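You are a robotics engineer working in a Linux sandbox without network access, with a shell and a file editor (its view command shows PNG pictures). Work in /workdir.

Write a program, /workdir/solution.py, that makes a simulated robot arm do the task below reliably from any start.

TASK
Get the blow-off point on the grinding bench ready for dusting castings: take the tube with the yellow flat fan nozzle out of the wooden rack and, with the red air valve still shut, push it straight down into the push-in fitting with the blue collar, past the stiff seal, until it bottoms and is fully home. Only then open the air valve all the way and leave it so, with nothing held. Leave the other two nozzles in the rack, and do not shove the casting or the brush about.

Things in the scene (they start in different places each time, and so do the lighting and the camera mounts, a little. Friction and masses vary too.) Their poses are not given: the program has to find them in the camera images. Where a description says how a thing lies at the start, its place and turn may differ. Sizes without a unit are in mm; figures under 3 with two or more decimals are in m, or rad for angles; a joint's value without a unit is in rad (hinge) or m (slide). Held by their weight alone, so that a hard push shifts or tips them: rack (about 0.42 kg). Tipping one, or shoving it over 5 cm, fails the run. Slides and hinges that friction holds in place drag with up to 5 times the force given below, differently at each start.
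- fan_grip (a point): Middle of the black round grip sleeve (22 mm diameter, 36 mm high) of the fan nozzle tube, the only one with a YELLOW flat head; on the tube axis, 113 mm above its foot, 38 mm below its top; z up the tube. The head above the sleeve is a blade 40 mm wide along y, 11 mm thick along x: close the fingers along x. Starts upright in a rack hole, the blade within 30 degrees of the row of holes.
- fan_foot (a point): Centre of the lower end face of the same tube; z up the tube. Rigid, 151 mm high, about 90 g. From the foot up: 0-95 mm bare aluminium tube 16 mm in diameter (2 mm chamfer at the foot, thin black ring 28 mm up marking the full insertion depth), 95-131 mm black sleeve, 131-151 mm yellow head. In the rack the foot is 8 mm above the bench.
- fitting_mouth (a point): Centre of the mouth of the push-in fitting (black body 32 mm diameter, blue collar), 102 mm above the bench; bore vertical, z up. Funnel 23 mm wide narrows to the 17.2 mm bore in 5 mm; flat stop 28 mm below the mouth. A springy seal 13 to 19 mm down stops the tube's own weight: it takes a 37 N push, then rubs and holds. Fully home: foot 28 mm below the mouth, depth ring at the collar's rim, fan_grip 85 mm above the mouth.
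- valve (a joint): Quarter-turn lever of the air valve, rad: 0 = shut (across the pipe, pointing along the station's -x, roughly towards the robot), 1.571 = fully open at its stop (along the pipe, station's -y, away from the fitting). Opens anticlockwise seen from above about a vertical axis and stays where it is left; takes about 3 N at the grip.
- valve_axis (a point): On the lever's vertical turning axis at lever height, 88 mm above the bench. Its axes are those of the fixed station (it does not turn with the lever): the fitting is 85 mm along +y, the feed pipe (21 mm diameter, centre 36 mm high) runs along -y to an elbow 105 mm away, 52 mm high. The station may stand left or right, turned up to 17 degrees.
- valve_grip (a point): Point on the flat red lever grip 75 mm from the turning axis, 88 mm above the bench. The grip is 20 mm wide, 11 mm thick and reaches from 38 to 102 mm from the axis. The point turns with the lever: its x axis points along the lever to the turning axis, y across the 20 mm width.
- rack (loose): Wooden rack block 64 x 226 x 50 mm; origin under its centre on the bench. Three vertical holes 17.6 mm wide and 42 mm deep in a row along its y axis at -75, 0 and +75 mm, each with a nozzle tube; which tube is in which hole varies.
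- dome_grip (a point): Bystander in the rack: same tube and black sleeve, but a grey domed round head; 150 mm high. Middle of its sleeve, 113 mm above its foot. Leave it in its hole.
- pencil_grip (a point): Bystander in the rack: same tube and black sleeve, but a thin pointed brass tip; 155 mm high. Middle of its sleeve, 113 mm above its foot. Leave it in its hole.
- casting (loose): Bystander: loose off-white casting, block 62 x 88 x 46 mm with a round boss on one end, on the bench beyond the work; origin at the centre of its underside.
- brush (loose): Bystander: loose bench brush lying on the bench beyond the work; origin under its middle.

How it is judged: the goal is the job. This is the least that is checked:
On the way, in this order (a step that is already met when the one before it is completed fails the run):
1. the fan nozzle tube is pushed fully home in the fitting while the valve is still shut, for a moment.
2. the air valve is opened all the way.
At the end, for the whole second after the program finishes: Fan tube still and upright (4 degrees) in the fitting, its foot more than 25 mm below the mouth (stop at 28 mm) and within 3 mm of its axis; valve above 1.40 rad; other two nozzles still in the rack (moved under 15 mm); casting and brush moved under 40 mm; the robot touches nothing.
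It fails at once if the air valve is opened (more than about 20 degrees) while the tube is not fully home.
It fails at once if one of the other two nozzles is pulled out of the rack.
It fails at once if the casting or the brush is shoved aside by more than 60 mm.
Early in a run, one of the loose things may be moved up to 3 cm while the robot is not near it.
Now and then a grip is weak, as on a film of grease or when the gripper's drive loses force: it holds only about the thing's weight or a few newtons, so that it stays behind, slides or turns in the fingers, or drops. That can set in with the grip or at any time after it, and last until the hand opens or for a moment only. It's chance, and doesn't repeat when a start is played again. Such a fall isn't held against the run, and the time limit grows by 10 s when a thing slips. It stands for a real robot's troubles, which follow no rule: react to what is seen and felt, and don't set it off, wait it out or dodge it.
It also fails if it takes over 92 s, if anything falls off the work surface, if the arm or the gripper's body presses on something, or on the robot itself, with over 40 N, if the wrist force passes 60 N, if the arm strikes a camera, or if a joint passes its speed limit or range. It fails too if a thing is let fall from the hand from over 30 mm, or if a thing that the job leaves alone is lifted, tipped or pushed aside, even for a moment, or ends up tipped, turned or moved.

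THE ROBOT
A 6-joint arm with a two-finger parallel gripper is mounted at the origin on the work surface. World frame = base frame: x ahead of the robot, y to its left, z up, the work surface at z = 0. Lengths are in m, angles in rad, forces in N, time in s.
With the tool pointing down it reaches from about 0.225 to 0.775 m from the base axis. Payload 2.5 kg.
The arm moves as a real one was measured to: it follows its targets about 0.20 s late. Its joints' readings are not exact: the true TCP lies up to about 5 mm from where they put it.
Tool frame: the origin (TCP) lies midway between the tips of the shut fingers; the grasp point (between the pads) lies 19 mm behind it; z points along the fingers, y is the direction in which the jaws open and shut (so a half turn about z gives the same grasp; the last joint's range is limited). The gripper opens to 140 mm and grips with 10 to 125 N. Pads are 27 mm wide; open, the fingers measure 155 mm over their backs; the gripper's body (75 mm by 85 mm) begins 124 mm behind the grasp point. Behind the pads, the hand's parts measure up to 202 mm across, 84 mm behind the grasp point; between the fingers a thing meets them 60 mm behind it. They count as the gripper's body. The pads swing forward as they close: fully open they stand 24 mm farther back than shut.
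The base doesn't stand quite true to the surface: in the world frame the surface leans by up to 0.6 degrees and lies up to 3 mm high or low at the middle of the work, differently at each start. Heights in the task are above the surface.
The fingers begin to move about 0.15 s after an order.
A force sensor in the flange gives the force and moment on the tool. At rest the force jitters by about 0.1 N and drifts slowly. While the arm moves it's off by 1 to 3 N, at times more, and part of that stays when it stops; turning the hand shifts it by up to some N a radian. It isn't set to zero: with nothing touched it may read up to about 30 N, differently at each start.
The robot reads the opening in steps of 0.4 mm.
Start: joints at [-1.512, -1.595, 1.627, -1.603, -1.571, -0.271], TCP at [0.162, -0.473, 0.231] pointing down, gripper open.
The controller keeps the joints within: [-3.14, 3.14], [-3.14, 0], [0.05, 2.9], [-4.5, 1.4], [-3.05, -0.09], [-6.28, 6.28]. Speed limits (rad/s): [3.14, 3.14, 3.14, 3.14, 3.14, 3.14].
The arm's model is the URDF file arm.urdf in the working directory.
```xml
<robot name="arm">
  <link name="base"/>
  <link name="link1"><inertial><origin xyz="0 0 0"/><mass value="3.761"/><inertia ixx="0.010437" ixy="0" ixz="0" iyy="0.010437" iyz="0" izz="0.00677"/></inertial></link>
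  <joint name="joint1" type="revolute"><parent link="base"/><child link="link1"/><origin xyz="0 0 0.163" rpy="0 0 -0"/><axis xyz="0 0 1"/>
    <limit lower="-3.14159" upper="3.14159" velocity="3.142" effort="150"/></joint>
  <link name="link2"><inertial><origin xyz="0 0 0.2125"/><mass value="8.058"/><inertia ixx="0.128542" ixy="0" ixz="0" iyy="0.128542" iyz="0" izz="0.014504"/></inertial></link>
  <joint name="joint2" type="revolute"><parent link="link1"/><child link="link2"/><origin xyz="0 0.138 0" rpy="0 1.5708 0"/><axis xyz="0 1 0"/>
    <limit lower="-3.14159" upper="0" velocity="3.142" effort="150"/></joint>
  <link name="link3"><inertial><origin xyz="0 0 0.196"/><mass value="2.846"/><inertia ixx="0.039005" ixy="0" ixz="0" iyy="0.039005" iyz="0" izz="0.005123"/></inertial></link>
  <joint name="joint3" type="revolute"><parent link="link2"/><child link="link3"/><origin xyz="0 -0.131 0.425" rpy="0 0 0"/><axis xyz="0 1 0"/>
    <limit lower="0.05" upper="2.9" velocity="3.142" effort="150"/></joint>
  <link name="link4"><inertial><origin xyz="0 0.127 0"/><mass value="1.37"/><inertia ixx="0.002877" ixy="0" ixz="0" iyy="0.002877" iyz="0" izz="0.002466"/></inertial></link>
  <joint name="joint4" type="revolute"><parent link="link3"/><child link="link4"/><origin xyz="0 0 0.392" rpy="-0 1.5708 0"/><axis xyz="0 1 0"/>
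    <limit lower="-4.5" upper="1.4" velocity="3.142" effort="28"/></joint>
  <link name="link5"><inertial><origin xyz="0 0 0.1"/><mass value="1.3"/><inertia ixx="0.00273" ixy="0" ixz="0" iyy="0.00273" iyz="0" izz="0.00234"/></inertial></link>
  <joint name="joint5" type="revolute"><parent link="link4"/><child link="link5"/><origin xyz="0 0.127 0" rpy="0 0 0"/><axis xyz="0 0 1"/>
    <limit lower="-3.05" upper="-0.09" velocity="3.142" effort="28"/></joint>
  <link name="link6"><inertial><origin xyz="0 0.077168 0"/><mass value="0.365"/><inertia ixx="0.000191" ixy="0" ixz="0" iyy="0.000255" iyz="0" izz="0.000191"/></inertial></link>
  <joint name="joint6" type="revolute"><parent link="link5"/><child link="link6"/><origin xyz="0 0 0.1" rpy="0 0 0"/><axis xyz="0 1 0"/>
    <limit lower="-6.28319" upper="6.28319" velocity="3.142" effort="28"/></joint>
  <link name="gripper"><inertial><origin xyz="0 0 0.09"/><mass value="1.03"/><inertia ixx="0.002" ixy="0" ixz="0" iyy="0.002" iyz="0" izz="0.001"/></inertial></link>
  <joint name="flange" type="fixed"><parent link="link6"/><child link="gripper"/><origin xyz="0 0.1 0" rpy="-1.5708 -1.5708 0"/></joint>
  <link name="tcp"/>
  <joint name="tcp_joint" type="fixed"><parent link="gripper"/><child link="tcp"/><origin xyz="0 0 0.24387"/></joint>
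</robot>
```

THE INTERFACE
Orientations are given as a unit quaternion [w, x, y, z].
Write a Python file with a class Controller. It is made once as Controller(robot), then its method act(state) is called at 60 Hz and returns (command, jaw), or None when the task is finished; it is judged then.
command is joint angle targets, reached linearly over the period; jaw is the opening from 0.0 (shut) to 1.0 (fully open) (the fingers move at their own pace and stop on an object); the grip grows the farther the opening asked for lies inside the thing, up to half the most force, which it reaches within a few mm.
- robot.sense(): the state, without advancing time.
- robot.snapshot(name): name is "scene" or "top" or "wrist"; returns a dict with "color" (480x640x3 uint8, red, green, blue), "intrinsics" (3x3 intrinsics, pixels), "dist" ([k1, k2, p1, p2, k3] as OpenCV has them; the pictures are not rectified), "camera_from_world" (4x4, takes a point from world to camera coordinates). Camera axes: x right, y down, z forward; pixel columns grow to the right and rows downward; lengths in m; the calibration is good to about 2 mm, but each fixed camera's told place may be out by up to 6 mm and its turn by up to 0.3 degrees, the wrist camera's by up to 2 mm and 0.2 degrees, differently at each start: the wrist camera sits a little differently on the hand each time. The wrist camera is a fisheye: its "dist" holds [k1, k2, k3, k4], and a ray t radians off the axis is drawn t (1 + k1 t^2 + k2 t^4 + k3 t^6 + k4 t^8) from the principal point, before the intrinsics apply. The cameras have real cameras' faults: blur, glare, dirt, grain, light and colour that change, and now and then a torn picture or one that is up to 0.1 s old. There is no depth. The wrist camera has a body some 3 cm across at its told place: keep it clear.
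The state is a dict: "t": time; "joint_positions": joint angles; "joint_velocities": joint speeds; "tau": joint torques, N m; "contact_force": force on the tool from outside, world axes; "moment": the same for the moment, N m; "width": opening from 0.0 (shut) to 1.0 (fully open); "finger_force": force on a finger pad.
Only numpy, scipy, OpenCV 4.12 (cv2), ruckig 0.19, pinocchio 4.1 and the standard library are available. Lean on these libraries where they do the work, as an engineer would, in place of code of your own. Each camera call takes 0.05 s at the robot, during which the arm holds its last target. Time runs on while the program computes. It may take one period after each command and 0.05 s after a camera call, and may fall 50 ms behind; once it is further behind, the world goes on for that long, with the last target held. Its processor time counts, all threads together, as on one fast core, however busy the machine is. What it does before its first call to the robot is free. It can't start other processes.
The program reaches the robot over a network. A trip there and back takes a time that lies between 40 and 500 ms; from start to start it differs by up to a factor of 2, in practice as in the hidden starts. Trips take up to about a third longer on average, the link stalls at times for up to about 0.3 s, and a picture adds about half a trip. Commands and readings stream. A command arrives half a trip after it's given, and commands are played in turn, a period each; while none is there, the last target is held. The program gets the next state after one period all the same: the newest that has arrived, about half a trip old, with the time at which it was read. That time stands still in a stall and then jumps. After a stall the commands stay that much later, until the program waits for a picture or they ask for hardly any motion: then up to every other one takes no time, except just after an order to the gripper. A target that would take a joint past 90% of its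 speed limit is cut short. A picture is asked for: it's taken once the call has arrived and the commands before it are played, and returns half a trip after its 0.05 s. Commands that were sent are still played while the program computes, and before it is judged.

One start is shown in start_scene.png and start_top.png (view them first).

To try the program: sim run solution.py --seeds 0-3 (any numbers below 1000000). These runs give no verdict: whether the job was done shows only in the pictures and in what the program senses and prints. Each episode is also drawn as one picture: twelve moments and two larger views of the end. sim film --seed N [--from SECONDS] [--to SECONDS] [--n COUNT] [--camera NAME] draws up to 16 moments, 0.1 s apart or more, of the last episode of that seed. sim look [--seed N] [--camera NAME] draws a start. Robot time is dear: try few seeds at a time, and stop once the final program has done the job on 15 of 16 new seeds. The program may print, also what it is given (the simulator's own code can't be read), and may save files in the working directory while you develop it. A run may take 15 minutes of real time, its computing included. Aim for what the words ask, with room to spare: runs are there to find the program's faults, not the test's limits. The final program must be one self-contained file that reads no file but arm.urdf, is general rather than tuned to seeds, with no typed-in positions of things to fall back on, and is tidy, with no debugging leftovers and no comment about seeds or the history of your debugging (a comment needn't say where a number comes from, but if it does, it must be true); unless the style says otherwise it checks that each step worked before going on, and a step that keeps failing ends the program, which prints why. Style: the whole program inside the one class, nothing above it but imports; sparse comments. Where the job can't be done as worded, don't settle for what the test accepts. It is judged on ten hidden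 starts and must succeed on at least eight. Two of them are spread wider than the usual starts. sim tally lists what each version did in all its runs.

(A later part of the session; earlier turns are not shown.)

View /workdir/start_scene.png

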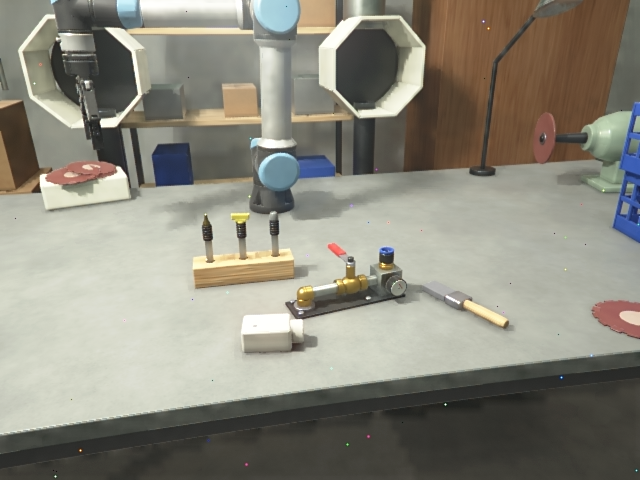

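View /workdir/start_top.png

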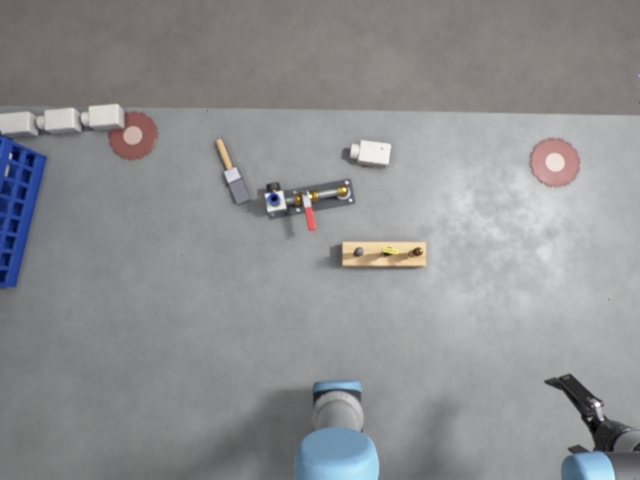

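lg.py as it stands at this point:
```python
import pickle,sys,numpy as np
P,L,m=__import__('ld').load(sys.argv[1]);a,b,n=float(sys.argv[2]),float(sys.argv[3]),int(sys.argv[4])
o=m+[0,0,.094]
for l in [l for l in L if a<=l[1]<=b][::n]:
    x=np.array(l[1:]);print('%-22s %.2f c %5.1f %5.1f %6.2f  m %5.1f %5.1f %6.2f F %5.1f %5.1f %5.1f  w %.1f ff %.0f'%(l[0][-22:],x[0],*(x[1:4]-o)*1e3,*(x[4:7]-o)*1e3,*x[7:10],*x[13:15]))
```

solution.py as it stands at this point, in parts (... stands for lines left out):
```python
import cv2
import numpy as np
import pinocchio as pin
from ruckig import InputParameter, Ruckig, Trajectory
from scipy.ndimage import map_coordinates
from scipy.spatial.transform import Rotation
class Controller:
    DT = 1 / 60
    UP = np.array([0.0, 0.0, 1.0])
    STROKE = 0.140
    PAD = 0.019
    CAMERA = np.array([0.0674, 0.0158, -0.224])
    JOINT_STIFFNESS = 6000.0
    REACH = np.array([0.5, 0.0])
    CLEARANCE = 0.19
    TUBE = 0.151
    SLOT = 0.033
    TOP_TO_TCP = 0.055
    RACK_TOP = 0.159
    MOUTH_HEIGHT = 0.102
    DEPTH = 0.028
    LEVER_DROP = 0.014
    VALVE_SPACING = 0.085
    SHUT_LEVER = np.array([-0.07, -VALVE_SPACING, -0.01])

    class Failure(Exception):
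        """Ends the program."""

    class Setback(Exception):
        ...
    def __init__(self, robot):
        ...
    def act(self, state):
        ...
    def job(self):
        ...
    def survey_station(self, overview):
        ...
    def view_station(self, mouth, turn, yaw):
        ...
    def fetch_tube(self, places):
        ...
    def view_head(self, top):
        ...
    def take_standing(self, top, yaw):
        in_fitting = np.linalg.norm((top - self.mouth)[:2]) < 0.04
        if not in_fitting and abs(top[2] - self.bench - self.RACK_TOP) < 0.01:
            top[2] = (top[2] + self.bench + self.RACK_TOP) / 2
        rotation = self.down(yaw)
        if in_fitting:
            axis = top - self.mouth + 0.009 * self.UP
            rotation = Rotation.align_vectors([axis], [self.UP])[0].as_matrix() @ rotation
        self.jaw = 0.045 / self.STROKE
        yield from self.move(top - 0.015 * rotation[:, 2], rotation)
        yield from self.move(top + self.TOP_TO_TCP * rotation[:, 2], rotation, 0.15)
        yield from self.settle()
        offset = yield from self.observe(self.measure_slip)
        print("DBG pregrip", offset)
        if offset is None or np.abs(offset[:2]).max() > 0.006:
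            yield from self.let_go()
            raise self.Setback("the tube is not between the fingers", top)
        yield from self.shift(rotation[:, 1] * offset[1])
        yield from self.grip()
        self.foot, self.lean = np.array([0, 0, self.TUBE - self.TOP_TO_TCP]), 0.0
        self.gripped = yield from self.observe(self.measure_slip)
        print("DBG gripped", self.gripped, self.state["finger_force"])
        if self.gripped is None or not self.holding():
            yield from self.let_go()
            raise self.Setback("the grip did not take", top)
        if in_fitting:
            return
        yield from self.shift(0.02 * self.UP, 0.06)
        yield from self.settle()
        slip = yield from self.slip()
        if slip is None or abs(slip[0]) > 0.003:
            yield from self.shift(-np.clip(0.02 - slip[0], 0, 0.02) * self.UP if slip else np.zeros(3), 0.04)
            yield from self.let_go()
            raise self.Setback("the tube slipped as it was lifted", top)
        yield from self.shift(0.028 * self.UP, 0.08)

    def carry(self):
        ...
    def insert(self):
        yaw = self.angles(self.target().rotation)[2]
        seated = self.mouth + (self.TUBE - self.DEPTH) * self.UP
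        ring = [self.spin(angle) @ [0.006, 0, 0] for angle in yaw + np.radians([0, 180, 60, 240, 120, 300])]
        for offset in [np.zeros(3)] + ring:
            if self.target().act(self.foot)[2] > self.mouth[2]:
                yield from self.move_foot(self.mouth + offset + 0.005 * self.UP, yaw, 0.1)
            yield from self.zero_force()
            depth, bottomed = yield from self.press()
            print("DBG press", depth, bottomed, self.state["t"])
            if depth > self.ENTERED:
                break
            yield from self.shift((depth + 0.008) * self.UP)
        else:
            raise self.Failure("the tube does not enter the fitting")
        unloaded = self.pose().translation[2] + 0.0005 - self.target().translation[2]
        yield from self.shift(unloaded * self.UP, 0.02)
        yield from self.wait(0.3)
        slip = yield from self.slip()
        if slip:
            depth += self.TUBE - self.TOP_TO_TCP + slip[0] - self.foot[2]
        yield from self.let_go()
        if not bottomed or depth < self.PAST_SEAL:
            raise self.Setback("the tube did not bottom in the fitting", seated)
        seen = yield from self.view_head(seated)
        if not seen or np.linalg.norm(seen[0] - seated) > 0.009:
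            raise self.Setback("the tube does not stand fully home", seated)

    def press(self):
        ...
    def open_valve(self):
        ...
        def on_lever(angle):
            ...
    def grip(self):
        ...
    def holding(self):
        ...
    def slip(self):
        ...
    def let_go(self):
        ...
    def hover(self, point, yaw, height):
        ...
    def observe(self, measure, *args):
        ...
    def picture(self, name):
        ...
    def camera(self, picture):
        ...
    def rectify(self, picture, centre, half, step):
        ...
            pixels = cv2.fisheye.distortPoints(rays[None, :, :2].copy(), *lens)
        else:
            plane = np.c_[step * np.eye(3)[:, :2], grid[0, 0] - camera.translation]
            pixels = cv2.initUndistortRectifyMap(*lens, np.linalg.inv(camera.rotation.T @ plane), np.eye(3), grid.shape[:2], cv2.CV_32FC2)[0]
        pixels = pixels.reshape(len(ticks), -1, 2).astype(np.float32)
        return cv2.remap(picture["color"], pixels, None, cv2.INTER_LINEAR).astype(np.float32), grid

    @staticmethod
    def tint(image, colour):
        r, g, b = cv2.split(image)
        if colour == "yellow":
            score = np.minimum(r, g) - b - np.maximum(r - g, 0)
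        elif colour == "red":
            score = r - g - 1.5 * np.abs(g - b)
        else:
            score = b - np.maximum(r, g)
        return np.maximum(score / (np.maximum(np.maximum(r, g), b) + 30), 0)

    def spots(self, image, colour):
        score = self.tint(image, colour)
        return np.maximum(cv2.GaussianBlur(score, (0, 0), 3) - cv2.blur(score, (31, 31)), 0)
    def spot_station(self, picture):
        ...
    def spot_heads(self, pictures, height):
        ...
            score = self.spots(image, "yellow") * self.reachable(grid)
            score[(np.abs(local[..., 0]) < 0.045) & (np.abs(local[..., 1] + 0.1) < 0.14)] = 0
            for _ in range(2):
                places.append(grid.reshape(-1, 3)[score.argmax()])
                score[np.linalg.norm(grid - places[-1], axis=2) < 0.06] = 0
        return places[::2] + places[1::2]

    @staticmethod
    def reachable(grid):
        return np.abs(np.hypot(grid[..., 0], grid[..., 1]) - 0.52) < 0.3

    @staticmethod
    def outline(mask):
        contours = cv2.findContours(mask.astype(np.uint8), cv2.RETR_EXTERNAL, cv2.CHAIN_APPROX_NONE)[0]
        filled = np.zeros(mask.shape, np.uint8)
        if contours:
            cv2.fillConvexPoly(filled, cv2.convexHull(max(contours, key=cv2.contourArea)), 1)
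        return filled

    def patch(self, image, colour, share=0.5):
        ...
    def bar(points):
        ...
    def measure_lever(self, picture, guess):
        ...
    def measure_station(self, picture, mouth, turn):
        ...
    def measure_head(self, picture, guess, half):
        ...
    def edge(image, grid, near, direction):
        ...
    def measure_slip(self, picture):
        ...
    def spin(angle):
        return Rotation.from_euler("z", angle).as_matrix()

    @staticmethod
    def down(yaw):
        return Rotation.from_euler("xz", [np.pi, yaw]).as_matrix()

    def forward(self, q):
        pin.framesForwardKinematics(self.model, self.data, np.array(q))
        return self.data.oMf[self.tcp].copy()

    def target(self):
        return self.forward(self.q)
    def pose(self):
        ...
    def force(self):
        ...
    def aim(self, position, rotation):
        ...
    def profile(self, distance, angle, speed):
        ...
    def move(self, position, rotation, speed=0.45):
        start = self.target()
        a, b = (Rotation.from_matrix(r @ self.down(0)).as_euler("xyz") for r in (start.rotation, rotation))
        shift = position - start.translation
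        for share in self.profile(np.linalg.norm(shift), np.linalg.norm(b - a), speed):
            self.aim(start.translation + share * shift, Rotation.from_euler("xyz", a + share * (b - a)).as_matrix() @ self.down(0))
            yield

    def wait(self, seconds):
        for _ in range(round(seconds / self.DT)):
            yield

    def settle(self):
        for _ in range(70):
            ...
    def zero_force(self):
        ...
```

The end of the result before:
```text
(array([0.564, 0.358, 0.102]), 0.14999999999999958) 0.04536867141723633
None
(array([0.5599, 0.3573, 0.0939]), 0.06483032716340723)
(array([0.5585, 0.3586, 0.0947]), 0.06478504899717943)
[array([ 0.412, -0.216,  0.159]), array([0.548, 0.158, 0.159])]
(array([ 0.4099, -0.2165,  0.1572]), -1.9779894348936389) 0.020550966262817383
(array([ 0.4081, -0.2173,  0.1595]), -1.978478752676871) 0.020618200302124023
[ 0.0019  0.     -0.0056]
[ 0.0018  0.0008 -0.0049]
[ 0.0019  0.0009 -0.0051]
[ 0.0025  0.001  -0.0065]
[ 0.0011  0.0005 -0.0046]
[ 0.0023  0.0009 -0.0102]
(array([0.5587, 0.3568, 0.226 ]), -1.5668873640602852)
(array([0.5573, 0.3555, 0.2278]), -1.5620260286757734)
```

```bash
cd /workdir; sed -i 's/SLOT = 0.033$/SLOT = 0.0338/' solution.py; grep -n "SLOT =" solution.py; cat solution.py devtail.py > dev.py; sim run dev.py --seeds 1,2,4,5
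```

```text
19:    SLOT = 0.0338
seed 1: ran (14.62 s, 0.14 s of it while the program computed)
  peaks (forces smoothed over 0.04 s; joint_speed as a share of its limit): {'wrist_N': 1.32, 'joint_speed': 0.63}
  printed:
    ID 0012
    DBG station (array([0.3983, 0.3349, 0.0983]), 0.27786344194009827) (array([0.4032, 0.3356, 0.0987]), 0.27923721638873156) [0.0004 0.0025 0.    ]
    DBG head [ 0.638 -0.146  0.159] (array([ 0.6418, -0.1561,  0.154 ]), -1.3811491214112315)
    DBG pregrip [ 0.0002  0.0009 -0.0014]
    Traceback (most recent call last):
      File "/workdir/dev.py", line 558, in act
        try: o=super().act(st)
               ~~~~~~~~~~~^^^^
      File "/workdir/dev.py", line 51, in act
        next(self.steps)
        ~~~~^^^^^^^^^^^^
      File "/workdir/dev.py", line 65, in job
        yield from self.fetch_tube(places)
      File "/workdir/dev.py", line 100, in fetch_tube
        return (yield from self.take_standing(*seen))
                ^^^^^^^^^^^^^^^^^^^^^^^^^^^^^^^^^^^^
      File "/workdir/dev.py", line 136, in take_standing
        yield from self.shift(rotation[:, 1] * offset[1])
                   ^^^^^^^^^^
    AttributeError: 'Controller' object has no attribute 'shift'
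seed 2: ran (15.32 s, 0.15 s of it while the program computed)
  peaks (forces smoothed over 0.04 s; joint_speed as a share of its limit): {'wrist_N': 1.31, 'joint_speed': 0.63}
  printed:
    ID 9a4c
    DBG station (array([ 0.5474, -0.0674,  0.0952]), -0.23600450407093035) (array([ 0.5474, -0.0657,  0.0953]), -0.2333292771974664) [0.0008 0.     0.    ]
    DBG head [0.648 0.272 0.159] (array([0.6408, 0.275 , 0.1536]), -1.9680109814847744)
    DBG pregrip [-0.0009  0.     -0.0031]
    Traceback (most recent call last):
      File "/workdir/dev.py", line 558, in act
        try: o=super().act(st)
               ~~~~~~~~~~~^^^^
      File "/workdir/dev.py", line 51, in act
        next(self.steps)
        ~~~~^^^^^^^^^^^^
      File "/workdir/dev.py", line 65, in job
        yield from self.fetch_tube(places)
      File "/workdir/dev.py", line 100, in fetch_tube
        return (yield from self.take_standing(*seen))
                ^^^^^^^^^^^^^^^^^^^^^^^^^^^^^^^^^^^^
      File "/workdir/dev.py", line 136, in take_standing
        yield from self.shift(rotation[:, 1] * offset[1])
                   ^^^^^^^^^^
    AttributeError: 'Controller' object has no attribute 'shift'
seed 4: ran (15.48 s, 0.15 s of it while the program computed)
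  peaks (forces smoothed over 0.04 s; joint_speed as a share of its limit): {'wrist_N': 1.2, 'joint_speed': 0.63}
  printed:
    ID fd3a
    DBG station (array([ 0.6098, -0.026 ,  0.0994]), -0.23444199506998048) (array([ 0.6118, -0.028 ,  0.0988]), -0.23430441083933165) [-0.001  0.001  0.   ]
    DBG head [0.578 0.158 0.159] (array([0.5784, 0.1617, 0.1552]), -1.5707963267948966)
    DBG pregrip [-0.0003  0.0007 -0.0014]
    Traceback (most recent call last):
      File "/workdir/dev.py", line 558, in act
        try: o=super().act(st)
               ~~~~~~~~~~~^^^^
      File "/workdir/dev.py", line 51, in act
        next(self.steps)
        ~~~~^^^^^^^^^^^^
      File "/workdir/dev.py", line 65, in job
        yield from self.fetch_tube(places)
      File "/workdir/dev.py", line 100, in fetch_tube
        return (yield from self.take_standing(*seen))
                ^^^^^^^^^^^^^^^^^^^^^^^^^^^^^^^^^^^^
      File "/workdir/dev.py", line 136, in take_standing
        yield from self.shift(rotation[:, 1] * offset[1])
                   ^^^^^^^^^^
    AttributeError: 'Controller' object has no attribute 'shift'
seed 5: ran (14.65 s, 0.15 s of it while the program computed)
  peaks (forces smoothed over 0.04 s; joint_speed as a share of its limit): {'wrist_N': 1.31, 'joint_speed': 0.62}
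  printed:
    ID 8074
    DBG station (array([0.5858, 0.2589, 0.0966]), -0.11923913616451155) (array([0.5865, 0.2547, 0.0961]), -0.12169816482669568) [-0.0021  0.0003  0.    ]
    DBG head [ 0.6   -0.13   0.159] (array([ 0.601 , -0.1335,  0.1511]), -2.1580096002780884)
    DBG pregrip [-0.0007  0.0003 -0.0009]
    Traceback (most recent call last):
      File "/workdir/dev.py", line 558, in act
        try: o=super().act(st)
               ~~~~~~~~~~~^^^^
      File "/workdir/dev.py", line 51, in act
        next(self.steps)
        ~~~~^^^^^^^^^^^^
      File "/workdir/dev.py", line 65, in job
        yield from self.fetch_tube(places)
      File "/workdir/dev.py", line 100, in fetch_tube
        return (yield from self.take_standing(*seen))
                ^^^^^^^^^^^^^^^^^^^^^^^^^^^^^^^^^^^^
      File "/workdir/dev.py", line 136, in take_standing
        yield from self.shift(rotation[:, 1] * offset[1])
                   ^^^^^^^^^^
    AttributeError: 'Controller' object has no attribute 'shift'
seed 1 drawn, picture: /workdir/pics/film_10_1.png
seed 2 drawn, picture: /workdir/pics/film_10_2.png
seed 4 drawn, picture: /workdir/pics/film_10_4.png
seed 5 drawn, picture: /workdir/pics/film_10_5.png
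4 run
```

```bash
cd /workdir; cat > edit.py <<'E'
s=open('solution.py').read()
s=s.replace('''    def forward(self''','''    @staticmethod
    def pitch(angle):
        return Rotation.from_euler("y", angle).as_matrix()

    def angles(self, rotation):
        return Rotation.from_matrix(rotation @ self.down(0)).as_euler("xyz")

    def forward(self''')
s=s.replace('''(Rotation.from_matrix(r @ self.down(0)).as_euler("xyz") for r in (start.rotation, rotation))''','self.angles(start.rotation), self.angles(rotation)')
s=s.replace('''    def wait(self''','''    def shift(self, by, speed=0.45):
        start = self.target()
        yield from self.move(start.translation + by, start.rotation, speed)

    def move_foot(self, position, yaw, speed=0.45):
        rotation = self.down(yaw) @ self.pitch(self.lean)
        yield from self.move(position - rotation @ self.foot, rotation, speed)

    def wait(self''')
open('solution.py','w').write(s)
E
python3 edit.py; cat > chk.py <<'E'
import re
s=open('solution.py').read()
from solution import Controller
c=Controller(None)
print('unset',{n for n in re.findall(r'self\.(\w+)',s) if not hasattr(c,n)})
print('unused',[n for n in vars(Controller) if not n.startswith('__') and len(re.findall(r'\b'+n+r'\b',s))<2])
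E
python3 chk.py; cat solution.py devtail.py > dev.py; sim run dev.py --seeds 1,2
```

```text
unset {'lean', 'ENTERED', 'foot', 'gripped', 'turn', 'bench', 'state', 'mouth', 'PAST_SEAL'}
unused []
seed 1: ran (24.63 s, 0.12 s of it while the program computed)
  peaks (forces smoothed over 0.04 s; joint_speed as a share of its limit): {'wrist_N': 2.94, 'joint_speed': 0.63}
  printed:
    ID 0012
    DBG station (array([0.3983, 0.3349, 0.0982]), 0.27766963929267796) (array([0.4032, 0.3356, 0.0987]), 0.27931655138445227) [0.0004 0.0025 0.    ]
    DBG head [ 0.638 -0.146  0.159] (array([ 0.6418, -0.1561,  0.154 ]), -1.3822754890780435)
    DBG pregrip [ 0.0003  0.0009 -0.0015]
    DBG gripped [ 0.0002  0.0014 -0.0008] 60.851346999406815
    DBG slip [ 0.0002  0.0014 -0.0009] 16.625 19.104 60.85991486907005
    DBG slip [ 0.0003  0.0015 -0.0013] 21.75 19.104 60.89193485677242
    Traceback (most recent call last):
      File "/workdir/dev.py", line 573, in act
        try: o=super().act(st)
               ~~~~~~~~~~~^^^^
      File "/workdir/dev.py", line 51, in act
        next(self.steps)
        ~~~~^^^^^^^^^^^^
      File "/workdir/dev.py", line 67, in job
        yield from self.insert()
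      File "/workdir/dev.py", line 182, in insert
        depth, bottomed = yield from self.press()
                          ^^^^^^^^^^^^^^^^^^^^^^^
      File "/workdir/dev.py", line 218, in press
        wanted = 43.0 if depth > self.PAST_SEAL else 49.0
                                 ^^^^^^^^^^^^^^
    AttributeError: 'Controller' object has no attribute 'PAST_SEAL'
seed 2: ran (25.47 s, 0.13 s of it while the program computed)
  peaks (forces smoothed over 0.04 s; joint_speed as a share of its limit): {'wrist_N': 2.97, 'joint_speed': 0.63}
  printed:
    ID 9a4c
    DBG station (array([ 0.5474, -0.0674,  0.0952]), -0.23594525872755348) (array([ 0.5474, -0.0657,  0.0954]), -0.23307649798256302) [0.0008 0.     0.    ]
    DBG head [0.648 0.272 0.159] (array([0.6408, 0.275 , 0.1536]), -1.9677179434346508)
    DBG pregrip [-0.0009  0.     -0.003 ]
    DBG gripped [-0.0009  0.0005 -0.0026] 60.784732438623905
    DBG slip [-0.0008  0.0005 -0.0027] 17.55 19.502000000000002 60.834430418908596
    DBG slip [-0.0009  0.0004 -0.0026] 22.5083 19.502000000000002 60.85064046084881
    Traceback (most recent call last):
      File "/workdir/dev.py", line 573, in act
        try: o=super().act(st)
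               ~~~~~~~~~~~^^^^
      File "/workdir/dev.py", line 51, in act
        next(self.steps)
        ~~~~^^^^^^^^^^^^
      File "/workdir/dev.py", line 67, in job
        yield from self.insert()
      File "/workdir/dev.py", line 182, in insert
        depth, bottomed = yield from self.press()
                          ^^^^^^^^^^^^^^^^^^^^^^^
      File "/workdir/dev.py", line 218, in press
        wanted = 43.0 if depth > self.PAST_SEAL else 49.0
                                 ^^^^^^^^^^^^^^
    AttributeError: 'Controller' object has no attribute 'PAST_SEAL'
seed 1 drawn, picture: /workdir/pics/film_12_1.png
seed 2 drawn, picture: /workdir/pics/film_12_2.png
2 run
```

```bash
cd /workdir; cat > edit.py <<'E'
s=open('solution.py').read()
if 'PAST_SEAL = ' not in s:
  s=s.replace("    DEPTH = 0.028\n","    ENTERED = 0.008\n    PAST_SEAL = 0.022\n    DEPTH = 0.028\n")
s=s.replace("        self.foot, self.lean = np.array([0, 0, self.TUBE - self.TOP_TO_TCP]), 0.0\n","")
s=s.replace('''top)
        if in_fitting:
            return
''','''top)
        self.foot, self.lean = self.gripped * [1, 0, 1] + (self.TUBE - self.TOP_TO_TCP) * self.UP, 0.0
        if in_fitting:
            return
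''')
s=s.replace("self.TOP_TO_TCP + slip[0] - self.foot[2]","self.TOP_TO_TCP + self.gripped[2] + slip[0] - self.foot[2]")
open('solution.py','w').write(s)
E
python3 edit.py; python3 chk.py; cat solution.py devtail.py > dev.py; sim run dev.py --seeds 1,2
```

```text
unset {'gripped', 'foot', 'lean', 'mouth', 'turn', 'bench', 'state'}
unused []
seed 1: ran (46.18 s, 0.13 s of it while the program computed)
  peaks (forces smoothed over 0.04 s; joint_speed as a share of its limit): {'wrist_N': 45.47, 'joint_speed': 0.65}
  printed:
    ID 0012
    DBG station (array([0.3983, 0.3349, 0.0982]), 0.27766963929267796) (array([0.4032, 0.3356, 0.0987]), 0.27931655138445227) [0.0004 0.0025 0.    ]
    DBG head [ 0.638 -0.146  0.159] (array([ 0.6418, -0.1561,  0.1541]), -1.3819504444054735)
    DBG pregrip [ 0.0002  0.0008 -0.0012]
    DBG gripped [ 0.0001  0.0014 -0.0006] 60.85327662527561
    DBG slip [ 0.0002  0.0014 -0.0007] 16.625 19.104 60.85968777537346
    DBG slip [ 0.0002  0.0014 -0.0009] 21.75 19.104 60.890071392059326
    DBG press 0.026626825802238296 True 29.1583
    DBG slip [ 0.0003  0.0016 -0.0013] 30.3 19.104 61.195668429136276
    DBG head [0.4007 0.3352 0.2215] (array([0.3985, 0.3348, 0.2237]), -1.5747737529201395)
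    DBG valve 1.6193333333333224 7.275074459838352
    Done: tube fully home, valve seen at 1.57 rad
seed 2: ran (48.91 s, 0.13 s of it while the program computed)
  peaks (forces smoothed over 0.04 s; joint_speed as a share of its limit): {'wrist_N': 45.33, 'joint_speed': 0.69}
  printed:
    ID 9a4c
    DBG station (array([ 0.5474, -0.0674,  0.0952]), -0.23600450407093035) (array([ 0.5474, -0.0657,  0.0953]), -0.2333292771974664) [0.0008 0.     0.    ]
    DBG head [0.648 0.272 0.159] (array([0.6408, 0.275 , 0.1537]), -1.9680109814847744)
    DBG pregrip [-0.0009  0.     -0.003 ]
    DBG gripped [-0.0009  0.0005 -0.0026] 60.78377768397331
    DBG slip [-0.0008  0.0005 -0.0027] 17.5583 19.502000000000002 60.83526145666838
    DBG slip [-0.0009  0.0005 -0.0027] 22.5 19.502000000000002 60.8507089689374
    DBG press 0.027522842821613075 True 30.6333
    DBG slip [-0.0007  0.0007 -0.0032] 31.9333 19.502000000000002 61.232842057943344
    DBG head [ 0.5474 -0.0666  0.2183] (array([ 0.5466, -0.0665,  0.2172]), -1.5559617559725667)
    DBG valve 1.6426666666666532 11.139320488332045
    Done: tube fully home, valve seen at 1.57 rad
seed 1 drawn, picture: /workdir/pics/film_14_1.png
seed 2 drawn, picture: /workdir/pics/film_14_2.png
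2 run
```

```bash
cd /workdir; python3 lg.py 9a4c 14 19 16; echo; python3 lg.py 9a4c 23.5 33 12; echo; python3 lg.py 9a4c 39 48 16
```

View /workdir/pics/film_14_2.png

```text
ake_standing/grip/wait 14.00 c  93.3 341.5 -91.30  m  93.3 341.5 -91.30 F  -1.5  -7.1 -21.8  w 45.0 ff 0
ube/take_standing/grip 14.26 c  93.3 341.5 -91.30  m  93.3 341.5 -91.30 F  -1.5  -6.9 -21.7  w 41.0 ff 0
ube/take_standing/grip 14.53 c  93.3 341.5 -91.30  m  93.3 341.5 -91.29 F  -1.6  -6.4 -21.9  w 27.9 ff 0
ake_standing/grip/wait 14.79 c  93.3 341.5 -91.30  m  93.4 341.6 -91.04 F  -2.4  -7.3 -19.6  w 19.5 ff 61
ke_standing/shift/move 15.69 c  93.3 341.5 -91.27  m  93.4 341.6 -91.05 F  -2.1  -6.7 -19.6  w 19.5 ff 61
ke_standing/shift/move 15.96 c  93.3 341.5 -79.30  m  93.4 341.6 -91.03 F  -2.0  -6.5 -19.7  w 19.5 ff 61
e/take_standing/settle 16.21 c  93.3 341.5 -71.30  m  93.2 341.5 -86.52 F  -0.5  -6.8 -23.4  w 19.5 ff 61
e/take_standing/settle 16.49 c  93.3 341.5 -71.30  m  93.4 341.5 -73.89 F  -0.9  -7.0 -22.8  w 19.5 ff 61
e/take_standing/settle 16.76 c  93.3 341.5 -71.30  m  93.3 341.5 -71.58 F  -1.7  -6.9 -23.3  w 19.5 ff 61
ke_standing/shift/move 17.73 c  93.3 341.5 -65.77  m  93.3 341.5 -71.40 F  -1.6  -6.9 -23.2  w 19.5 ff 61
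ke_standing/shift/move 18.00 c  93.3 341.5 -45.54  m  93.2 341.5 -69.82 F  -1.2  -6.8 -23.6  w 19.5 ff 61
carry/move_foot/move   18.27 c  93.3 341.5 -40.93  m  93.4 341.5 -54.61 F  -1.4  -6.0 -22.7  w 19.5 ff 61
carry/move_foot/move   18.52 c  93.3 341.5   6.57  m  93.3 341.5 -44.33 F  -1.6  -5.9 -24.1  w 19.5 ff 61
carry/move_foot/move   18.80 c  93.3 341.5  73.64  m  93.3 341.5 -21.15 F  -0.9  -5.8 -23.6  w 19.5 ff 61
carry/move_foot/move   18.97 c  93.3 341.5  87.38  m  94.1 341.7  17.02 F  -1.3  -5.4 -24.3  w 19.5 ff 61

sert/zero_force/settle 23.50 c   0.0   0.0   4.35  m  -0.1  -0.0   5.74 F  -1.7  -6.9 -21.7  w 19.5 ff 61
sert/zero_force/settle 23.68 c   0.0   0.0   4.35  m  -0.0   0.0   4.54 F  -0.9  -6.2 -22.1  w 19.5 ff 61
insert/zero_force      23.90 c   0.0   0.0   4.35  m  -0.0   0.0   4.32 F  -1.5  -6.4 -21.8  w 19.5 ff 61
insert/press           24.10 c   0.0  -0.0   3.42  m  -0.0   0.0   4.28 F   0.3  -0.1  -0.2  w 19.5 ff 61
insert/press           24.29 c  -0.0   0.0   2.07  m  -0.0   0.0   4.21 F  -0.0   0.3   0.1  w 19.5 ff 61
insert/press           24.50 c   0.0   0.0   1.12  m  -0.0   0.0   3.26 F   0.4  -0.3  -0.2  w 19.5 ff 61
insert/press           24.69 c   0.0  -0.0   0.03  m  -0.0   0.0   2.17 F   0.6  -0.6   0.1  w 19.5 ff 61
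insert/press           24.90 c  -0.0   0.0  -1.10  m  -0.0   0.0   1.04 F   0.6  -0.3   0.1  w 19.5 ff 61
insert/press           25.06 c   0.0  -0.0  -1.94  m  -0.0   0.0   0.20 F   0.5  -0.3  -0.5  w 19.5 ff 61
insert/press           25.30 c  -0.0  -0.0  -3.01  m  -0.0   0.0  -1.05 F   0.6   0.3  -1.5  w 19.5 ff 61
insert/press           25.51 c   0.0  -0.0  -3.90  m  -0.0   0.0  -1.76 F  -0.0   0.2  -0.4  w 19.5 ff 61
insert/press           25.68 c  -0.0  -0.0  -4.82  m  -0.0   0.0  -2.68 F   0.6  -0.2  -0.5  w 19.5 ff 61
insert/press           25.89 c   0.0  -0.0  -5.98  m  -0.0   0.0  -3.84 F   0.9   0.3  -0.6  w 19.5 ff 61
insert/press           26.09 c   0.0  -0.0  -7.09  m  -0.0   0.0  -4.94 F   0.9  -0.4  -0.1  w 19.5 ff 61
insert/press           26.30 c  -0.0   0.0  -8.21  m  -0.0   0.0  -6.06 F   0.5  -0.3  -0.6  w 19.5 ff 61
insert/press           26.37 c   0.0  -0.0  -8.56  m  -0.0   0.0  -6.42 F   0.3  -0.4  -1.0  w 19.5 ff 61
insert/press           26.70 c  -0.0   0.0  -9.99  m   0.1  -0.1  -7.85 F   0.6  -1.4  -0.6  w 19.5 ff 61
insert/press           26.90 c  -0.0   0.0 -10.52  m   0.1  -0.1  -8.38 F   0.6  -1.5   0.3  w 19.5 ff 61
insert/press           27.09 c  -0.0   0.0 -11.94  m   0.1  -0.1  -9.38 F   0.8  -1.5   0.0  w 19.5 ff 61
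insert/press           27.30 c  -0.0   0.0 -13.34  m   0.1  -0.1 -10.38 F   1.0  -1.0   0.4  w 19.5 ff 61
insert/press           27.50 c  -0.0   0.0 -14.85  m   0.1  -0.1 -11.71 F   1.3  -1.1   0.3  w 19.5 ff 61
insert/press           27.69 c  -0.0   0.0 -16.45  m   0.1  -0.1 -13.06 F   1.4  -0.5   0.5  w 19.5 ff 61
insert/press           27.90 c  -0.1   0.0 -17.97  m   0.3  -0.2 -14.46 F   1.7  -1.1   2.7  w 19.5 ff 61
insert/press           28.09 c  -0.3   0.1 -19.03  m   0.5  -0.3 -15.44 F   0.6   0.1  10.2  w 19.5 ff 62
insert/press           28.29 c  -0.4   0.1 -20.19  m   0.6  -0.3 -16.54 F   0.7  -0.3  10.7  w 19.5 ff 62
insert/press           28.50 c  -0.1   0.0 -21.47  m   0.0  -0.1 -18.62 F   2.7  -0.5   1.0  w 19.5 ff 61
insert/press           28.68 c  -0.0   0.0 -23.07  m  -0.1  -0.1 -19.67 F   3.1  -1.5   1.4  w 19.5 ff 61
insert/press           28.88 c  -0.0   0.0 -24.53  m   0.2  -0.1 -20.83 F   2.6  -0.4   2.7  w 19.5 ff 61
insert/press           29.10 c  -0.1   0.0 -26.06  m   0.3  -0.2 -22.39 F   2.5  -1.0   0.8  w 19.5 ff 61
insert/press           29.29 c  -0.0   0.0 -27.66  m   0.2  -0.2 -24.11 F   0.6  -1.0   4.0  w 19.5 ff 61
insert/press           29.51 c  -0.1   0.0 -29.16  m   0.2  -0.2 -25.67 F   0.3  -0.7   5.3  w 19.5 ff 62
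insert/press           29.70 c  -0.0   0.0 -30.76  m   0.3  -0.2 -27.14 F   2.2  -0.7   0.9  w 19.5 ff 61
insert/press           29.91 c  -0.5   0.2 -31.43  m   0.6  -0.4 -27.69 F  -3.0   0.3  20.0  w 19.5 ff 63
insert/press           30.10 c  -1.1   0.4 -31.79  m   1.0  -0.5 -27.96 F  -6.3   0.6  35.5  w 19.5 ff 65
insert/press           30.29 c  -1.4   0.5 -32.00  m   0.9  -0.5 -28.07 F  -6.6   1.0  40.9  w 19.5 ff 65
insert/press           30.50 c  -1.6   0.5 -32.08  m   0.7  -0.5 -28.13 F  -5.9   0.6  43.4  w 19.5 ff 65
insert/shift/move      30.63 c  -1.7   0.6 -31.81  m   0.5  -0.4 -28.17 F  -6.0   0.9  44.3  w 19.5 ff 65
insert/shift/move      30.89 c  -1.7   0.6 -28.02  m   0.4  -0.4 -28.20 F  -4.7   0.6  45.2  w 19.5 ff 66
insert/wait            31.10 c  -1.7   0.6 -27.67  m   0.3  -0.4 -28.20 F  -4.5   0.3  44.8  w 19.5 ff 66
insert/slip/observe    31.29 c  -1.7   0.6 -27.67  m  -0.2  -0.1 -27.82 F   0.6  -0.8  21.3  w 19.5 ff 63
insert/let_go/wait     32.10 c  -1.7   0.6 -27.67  m  -0.8   0.2 -27.22 F   6.0  -1.4  -1.6  w 19.5 ff 61
insert/let_go/wait     32.31 c  -1.7   0.6 -27.67  m  -1.1   0.3 -27.36 F   0.7   0.7  -0.3  w 25.5 ff 0
sert/let_go/shift/move 32.48 c  -1.7   0.6 -21.51  m  -1.7   0.5 -27.66 F   0.8   0.2  -0.1  w 54.9 ff 0
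sert/let_go/shift/move 32.71 c  -1.7   0.6  12.33  m  -1.7   0.6 -27.56 F   0.7   0.1  -0.2  w 54.9 ff 0
sert/let_go/shift/move 32.91 c  -1.7   0.6  48.36  m  -1.8   0.6 -22.28 F  -0.5  -0.2  -1.8  w 54.9 ff 0

open_valve             39.01 c -92.8 -66.0 -122.00  m -92.6 -65.4 -122.00 F   0.2   0.2   0.2  w 23.9 ff 0
open_valve             39.26 c -94.4 -76.1 -122.00  m -92.7 -65.5 -122.00 F  -0.2   0.3  -0.2  w 23.9 ff 0
open_valve             39.53 c -94.5 -88.1 -122.00  m -93.3 -69.9 -122.07 F   3.2  11.0   1.0  w 23.9 ff 5
open_valve             39.80 c -92.6 -99.9 -122.00  m -94.3 -81.0 -122.16 F   0.1  11.4   3.1  w 23.9 ff 5
open_valve             40.07 c -89.0 -111.3 -122.00  m -93.6 -92.7 -122.24 F  -1.4  10.9   2.6  w 23.9 ff 5
open_valve             40.34 c -83.5 -122.0 -122.00  m -91.1 -104.1 -122.33 F  -2.9  10.9   1.2  w 23.9 ff 5
open_valve             40.60 c -76.4 -131.7 -122.00  m -86.9 -114.8 -122.45 F  -4.0  10.5   0.6  w 23.9 ff 5
open_valve             40.87 c -67.9 -140.1 -122.00  m -81.1 -124.8 -122.54 F  -5.1  10.0   0.5  w 23.9 ff 5
open_valve             41.14 c -58.1 -147.1 -122.00  m -73.4 -134.3 -122.63 F  -7.7   9.5  -0.1  w 23.9 ff 5
open_valve             41.40 c -47.4 -152.4 -122.00  m -64.8 -141.9 -122.69 F  -9.3   8.8  -0.4  w 23.9 ff 5
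open_valve             41.67 c -40.7 -154.7 -122.00  m -54.8 -148.3 -122.76 F -10.7   6.7  -1.2  w 23.9 ff 5
open_valve             41.93 c -40.1 -154.9 -122.00  m -45.0 -152.8 -122.75 F -10.9   6.9  -0.8  w 23.9 ff 5
open_valve             42.19 c -39.3 -155.1 -122.00  m -41.9 -153.9 -122.75 F -10.9   5.7  -1.1  w 23.9 ff 5
open_valve             42.47 c -38.5 -155.3 -122.00  m -40.9 -154.2 -122.76 F -10.5   5.3  -0.5  w 23.9 ff 5
open_valve             42.73 c -37.7 -155.5 -122.00  m -40.1 -154.4 -122.76 F -11.1   5.3  -0.6  w 23.9 ff 5
open_valve             43.01 c -37.0 -155.7 -122.00  m -39.3 -154.6 -122.76 F -11.5   4.9  -0.9  w 23.9 ff 5
open_valve             43.24 c -36.2 -155.9 -122.00  m -38.7 -154.8 -122.77 F -11.6   4.9  -1.5  w 23.9 ff 5
open_valve             43.51 c -35.4 -156.0 -122.00  m -37.9 -155.0 -122.77 F -10.8   4.9  -0.7  w 23.9 ff 5
open_valve             43.79 c -34.6 -156.2 -122.00  m -37.0 -155.2 -122.76 F -10.6   4.7  -0.6  w 23.9 ff 5
open_valve             44.07 c -33.8 -156.3 -122.00  m -36.3 -155.4 -122.77 F -10.9   4.6  -1.7  w 23.9 ff 5
open_valve             44.32 c -33.0 -156.5 -122.00  m -35.9 -155.5 -122.76 F -11.5   4.4  -1.4  w 23.9 ff 5
open_valve             44.59 c -32.3 -156.6 -122.00  m -35.2 -155.6 -122.79 F -12.8   5.2  -0.2  w 23.9 ff 6
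open_valve/wait        44.87 c -31.7 -156.7 -122.00  m -35.0 -155.6 -122.90 F -19.2   8.3   3.9  w 23.9 ff 9
open_valve/wait        45.12 c -31.7 -156.7 -122.00  m -34.7 -155.5 -122.97 F -24.7  10.4   7.5  w 24.3 ff 12
open_valve/shift/move  45.40 c -31.7 -156.7 -112.02  m -31.8 -156.7 -121.99 F  -2.4   1.1  -1.0  w 48.6 ff 0
open_valve/shift/move  45.67 c -31.7 -156.7 -70.04  m -31.7 -156.7 -121.97 F  -2.4   0.8  -1.3  w 60.1 ff 0
open_valve/settle      45.93 c -31.7 -156.7 -62.00  m -31.8 -156.6 -110.59 F  -2.2   1.1  -1.9  w 60.1 ff 0
open_valve/settle      46.18 c -31.7 -156.7 -62.00  m -31.4 -157.0 -76.94 F  -1.4   0.6   0.4  w 60.1 ff 0
open_valve/settle      46.47 c -31.7 -156.7 -62.00  m -31.6 -156.8 -63.17 F  -1.5   0.4  -0.4  w 60.1 ff 0
open_valve/settle/wait 46.73 c -31.7 -156.7 -62.00  m -31.7 -156.7 -62.09 F  -2.3   1.1  -1.4  w 60.1 ff 0
```

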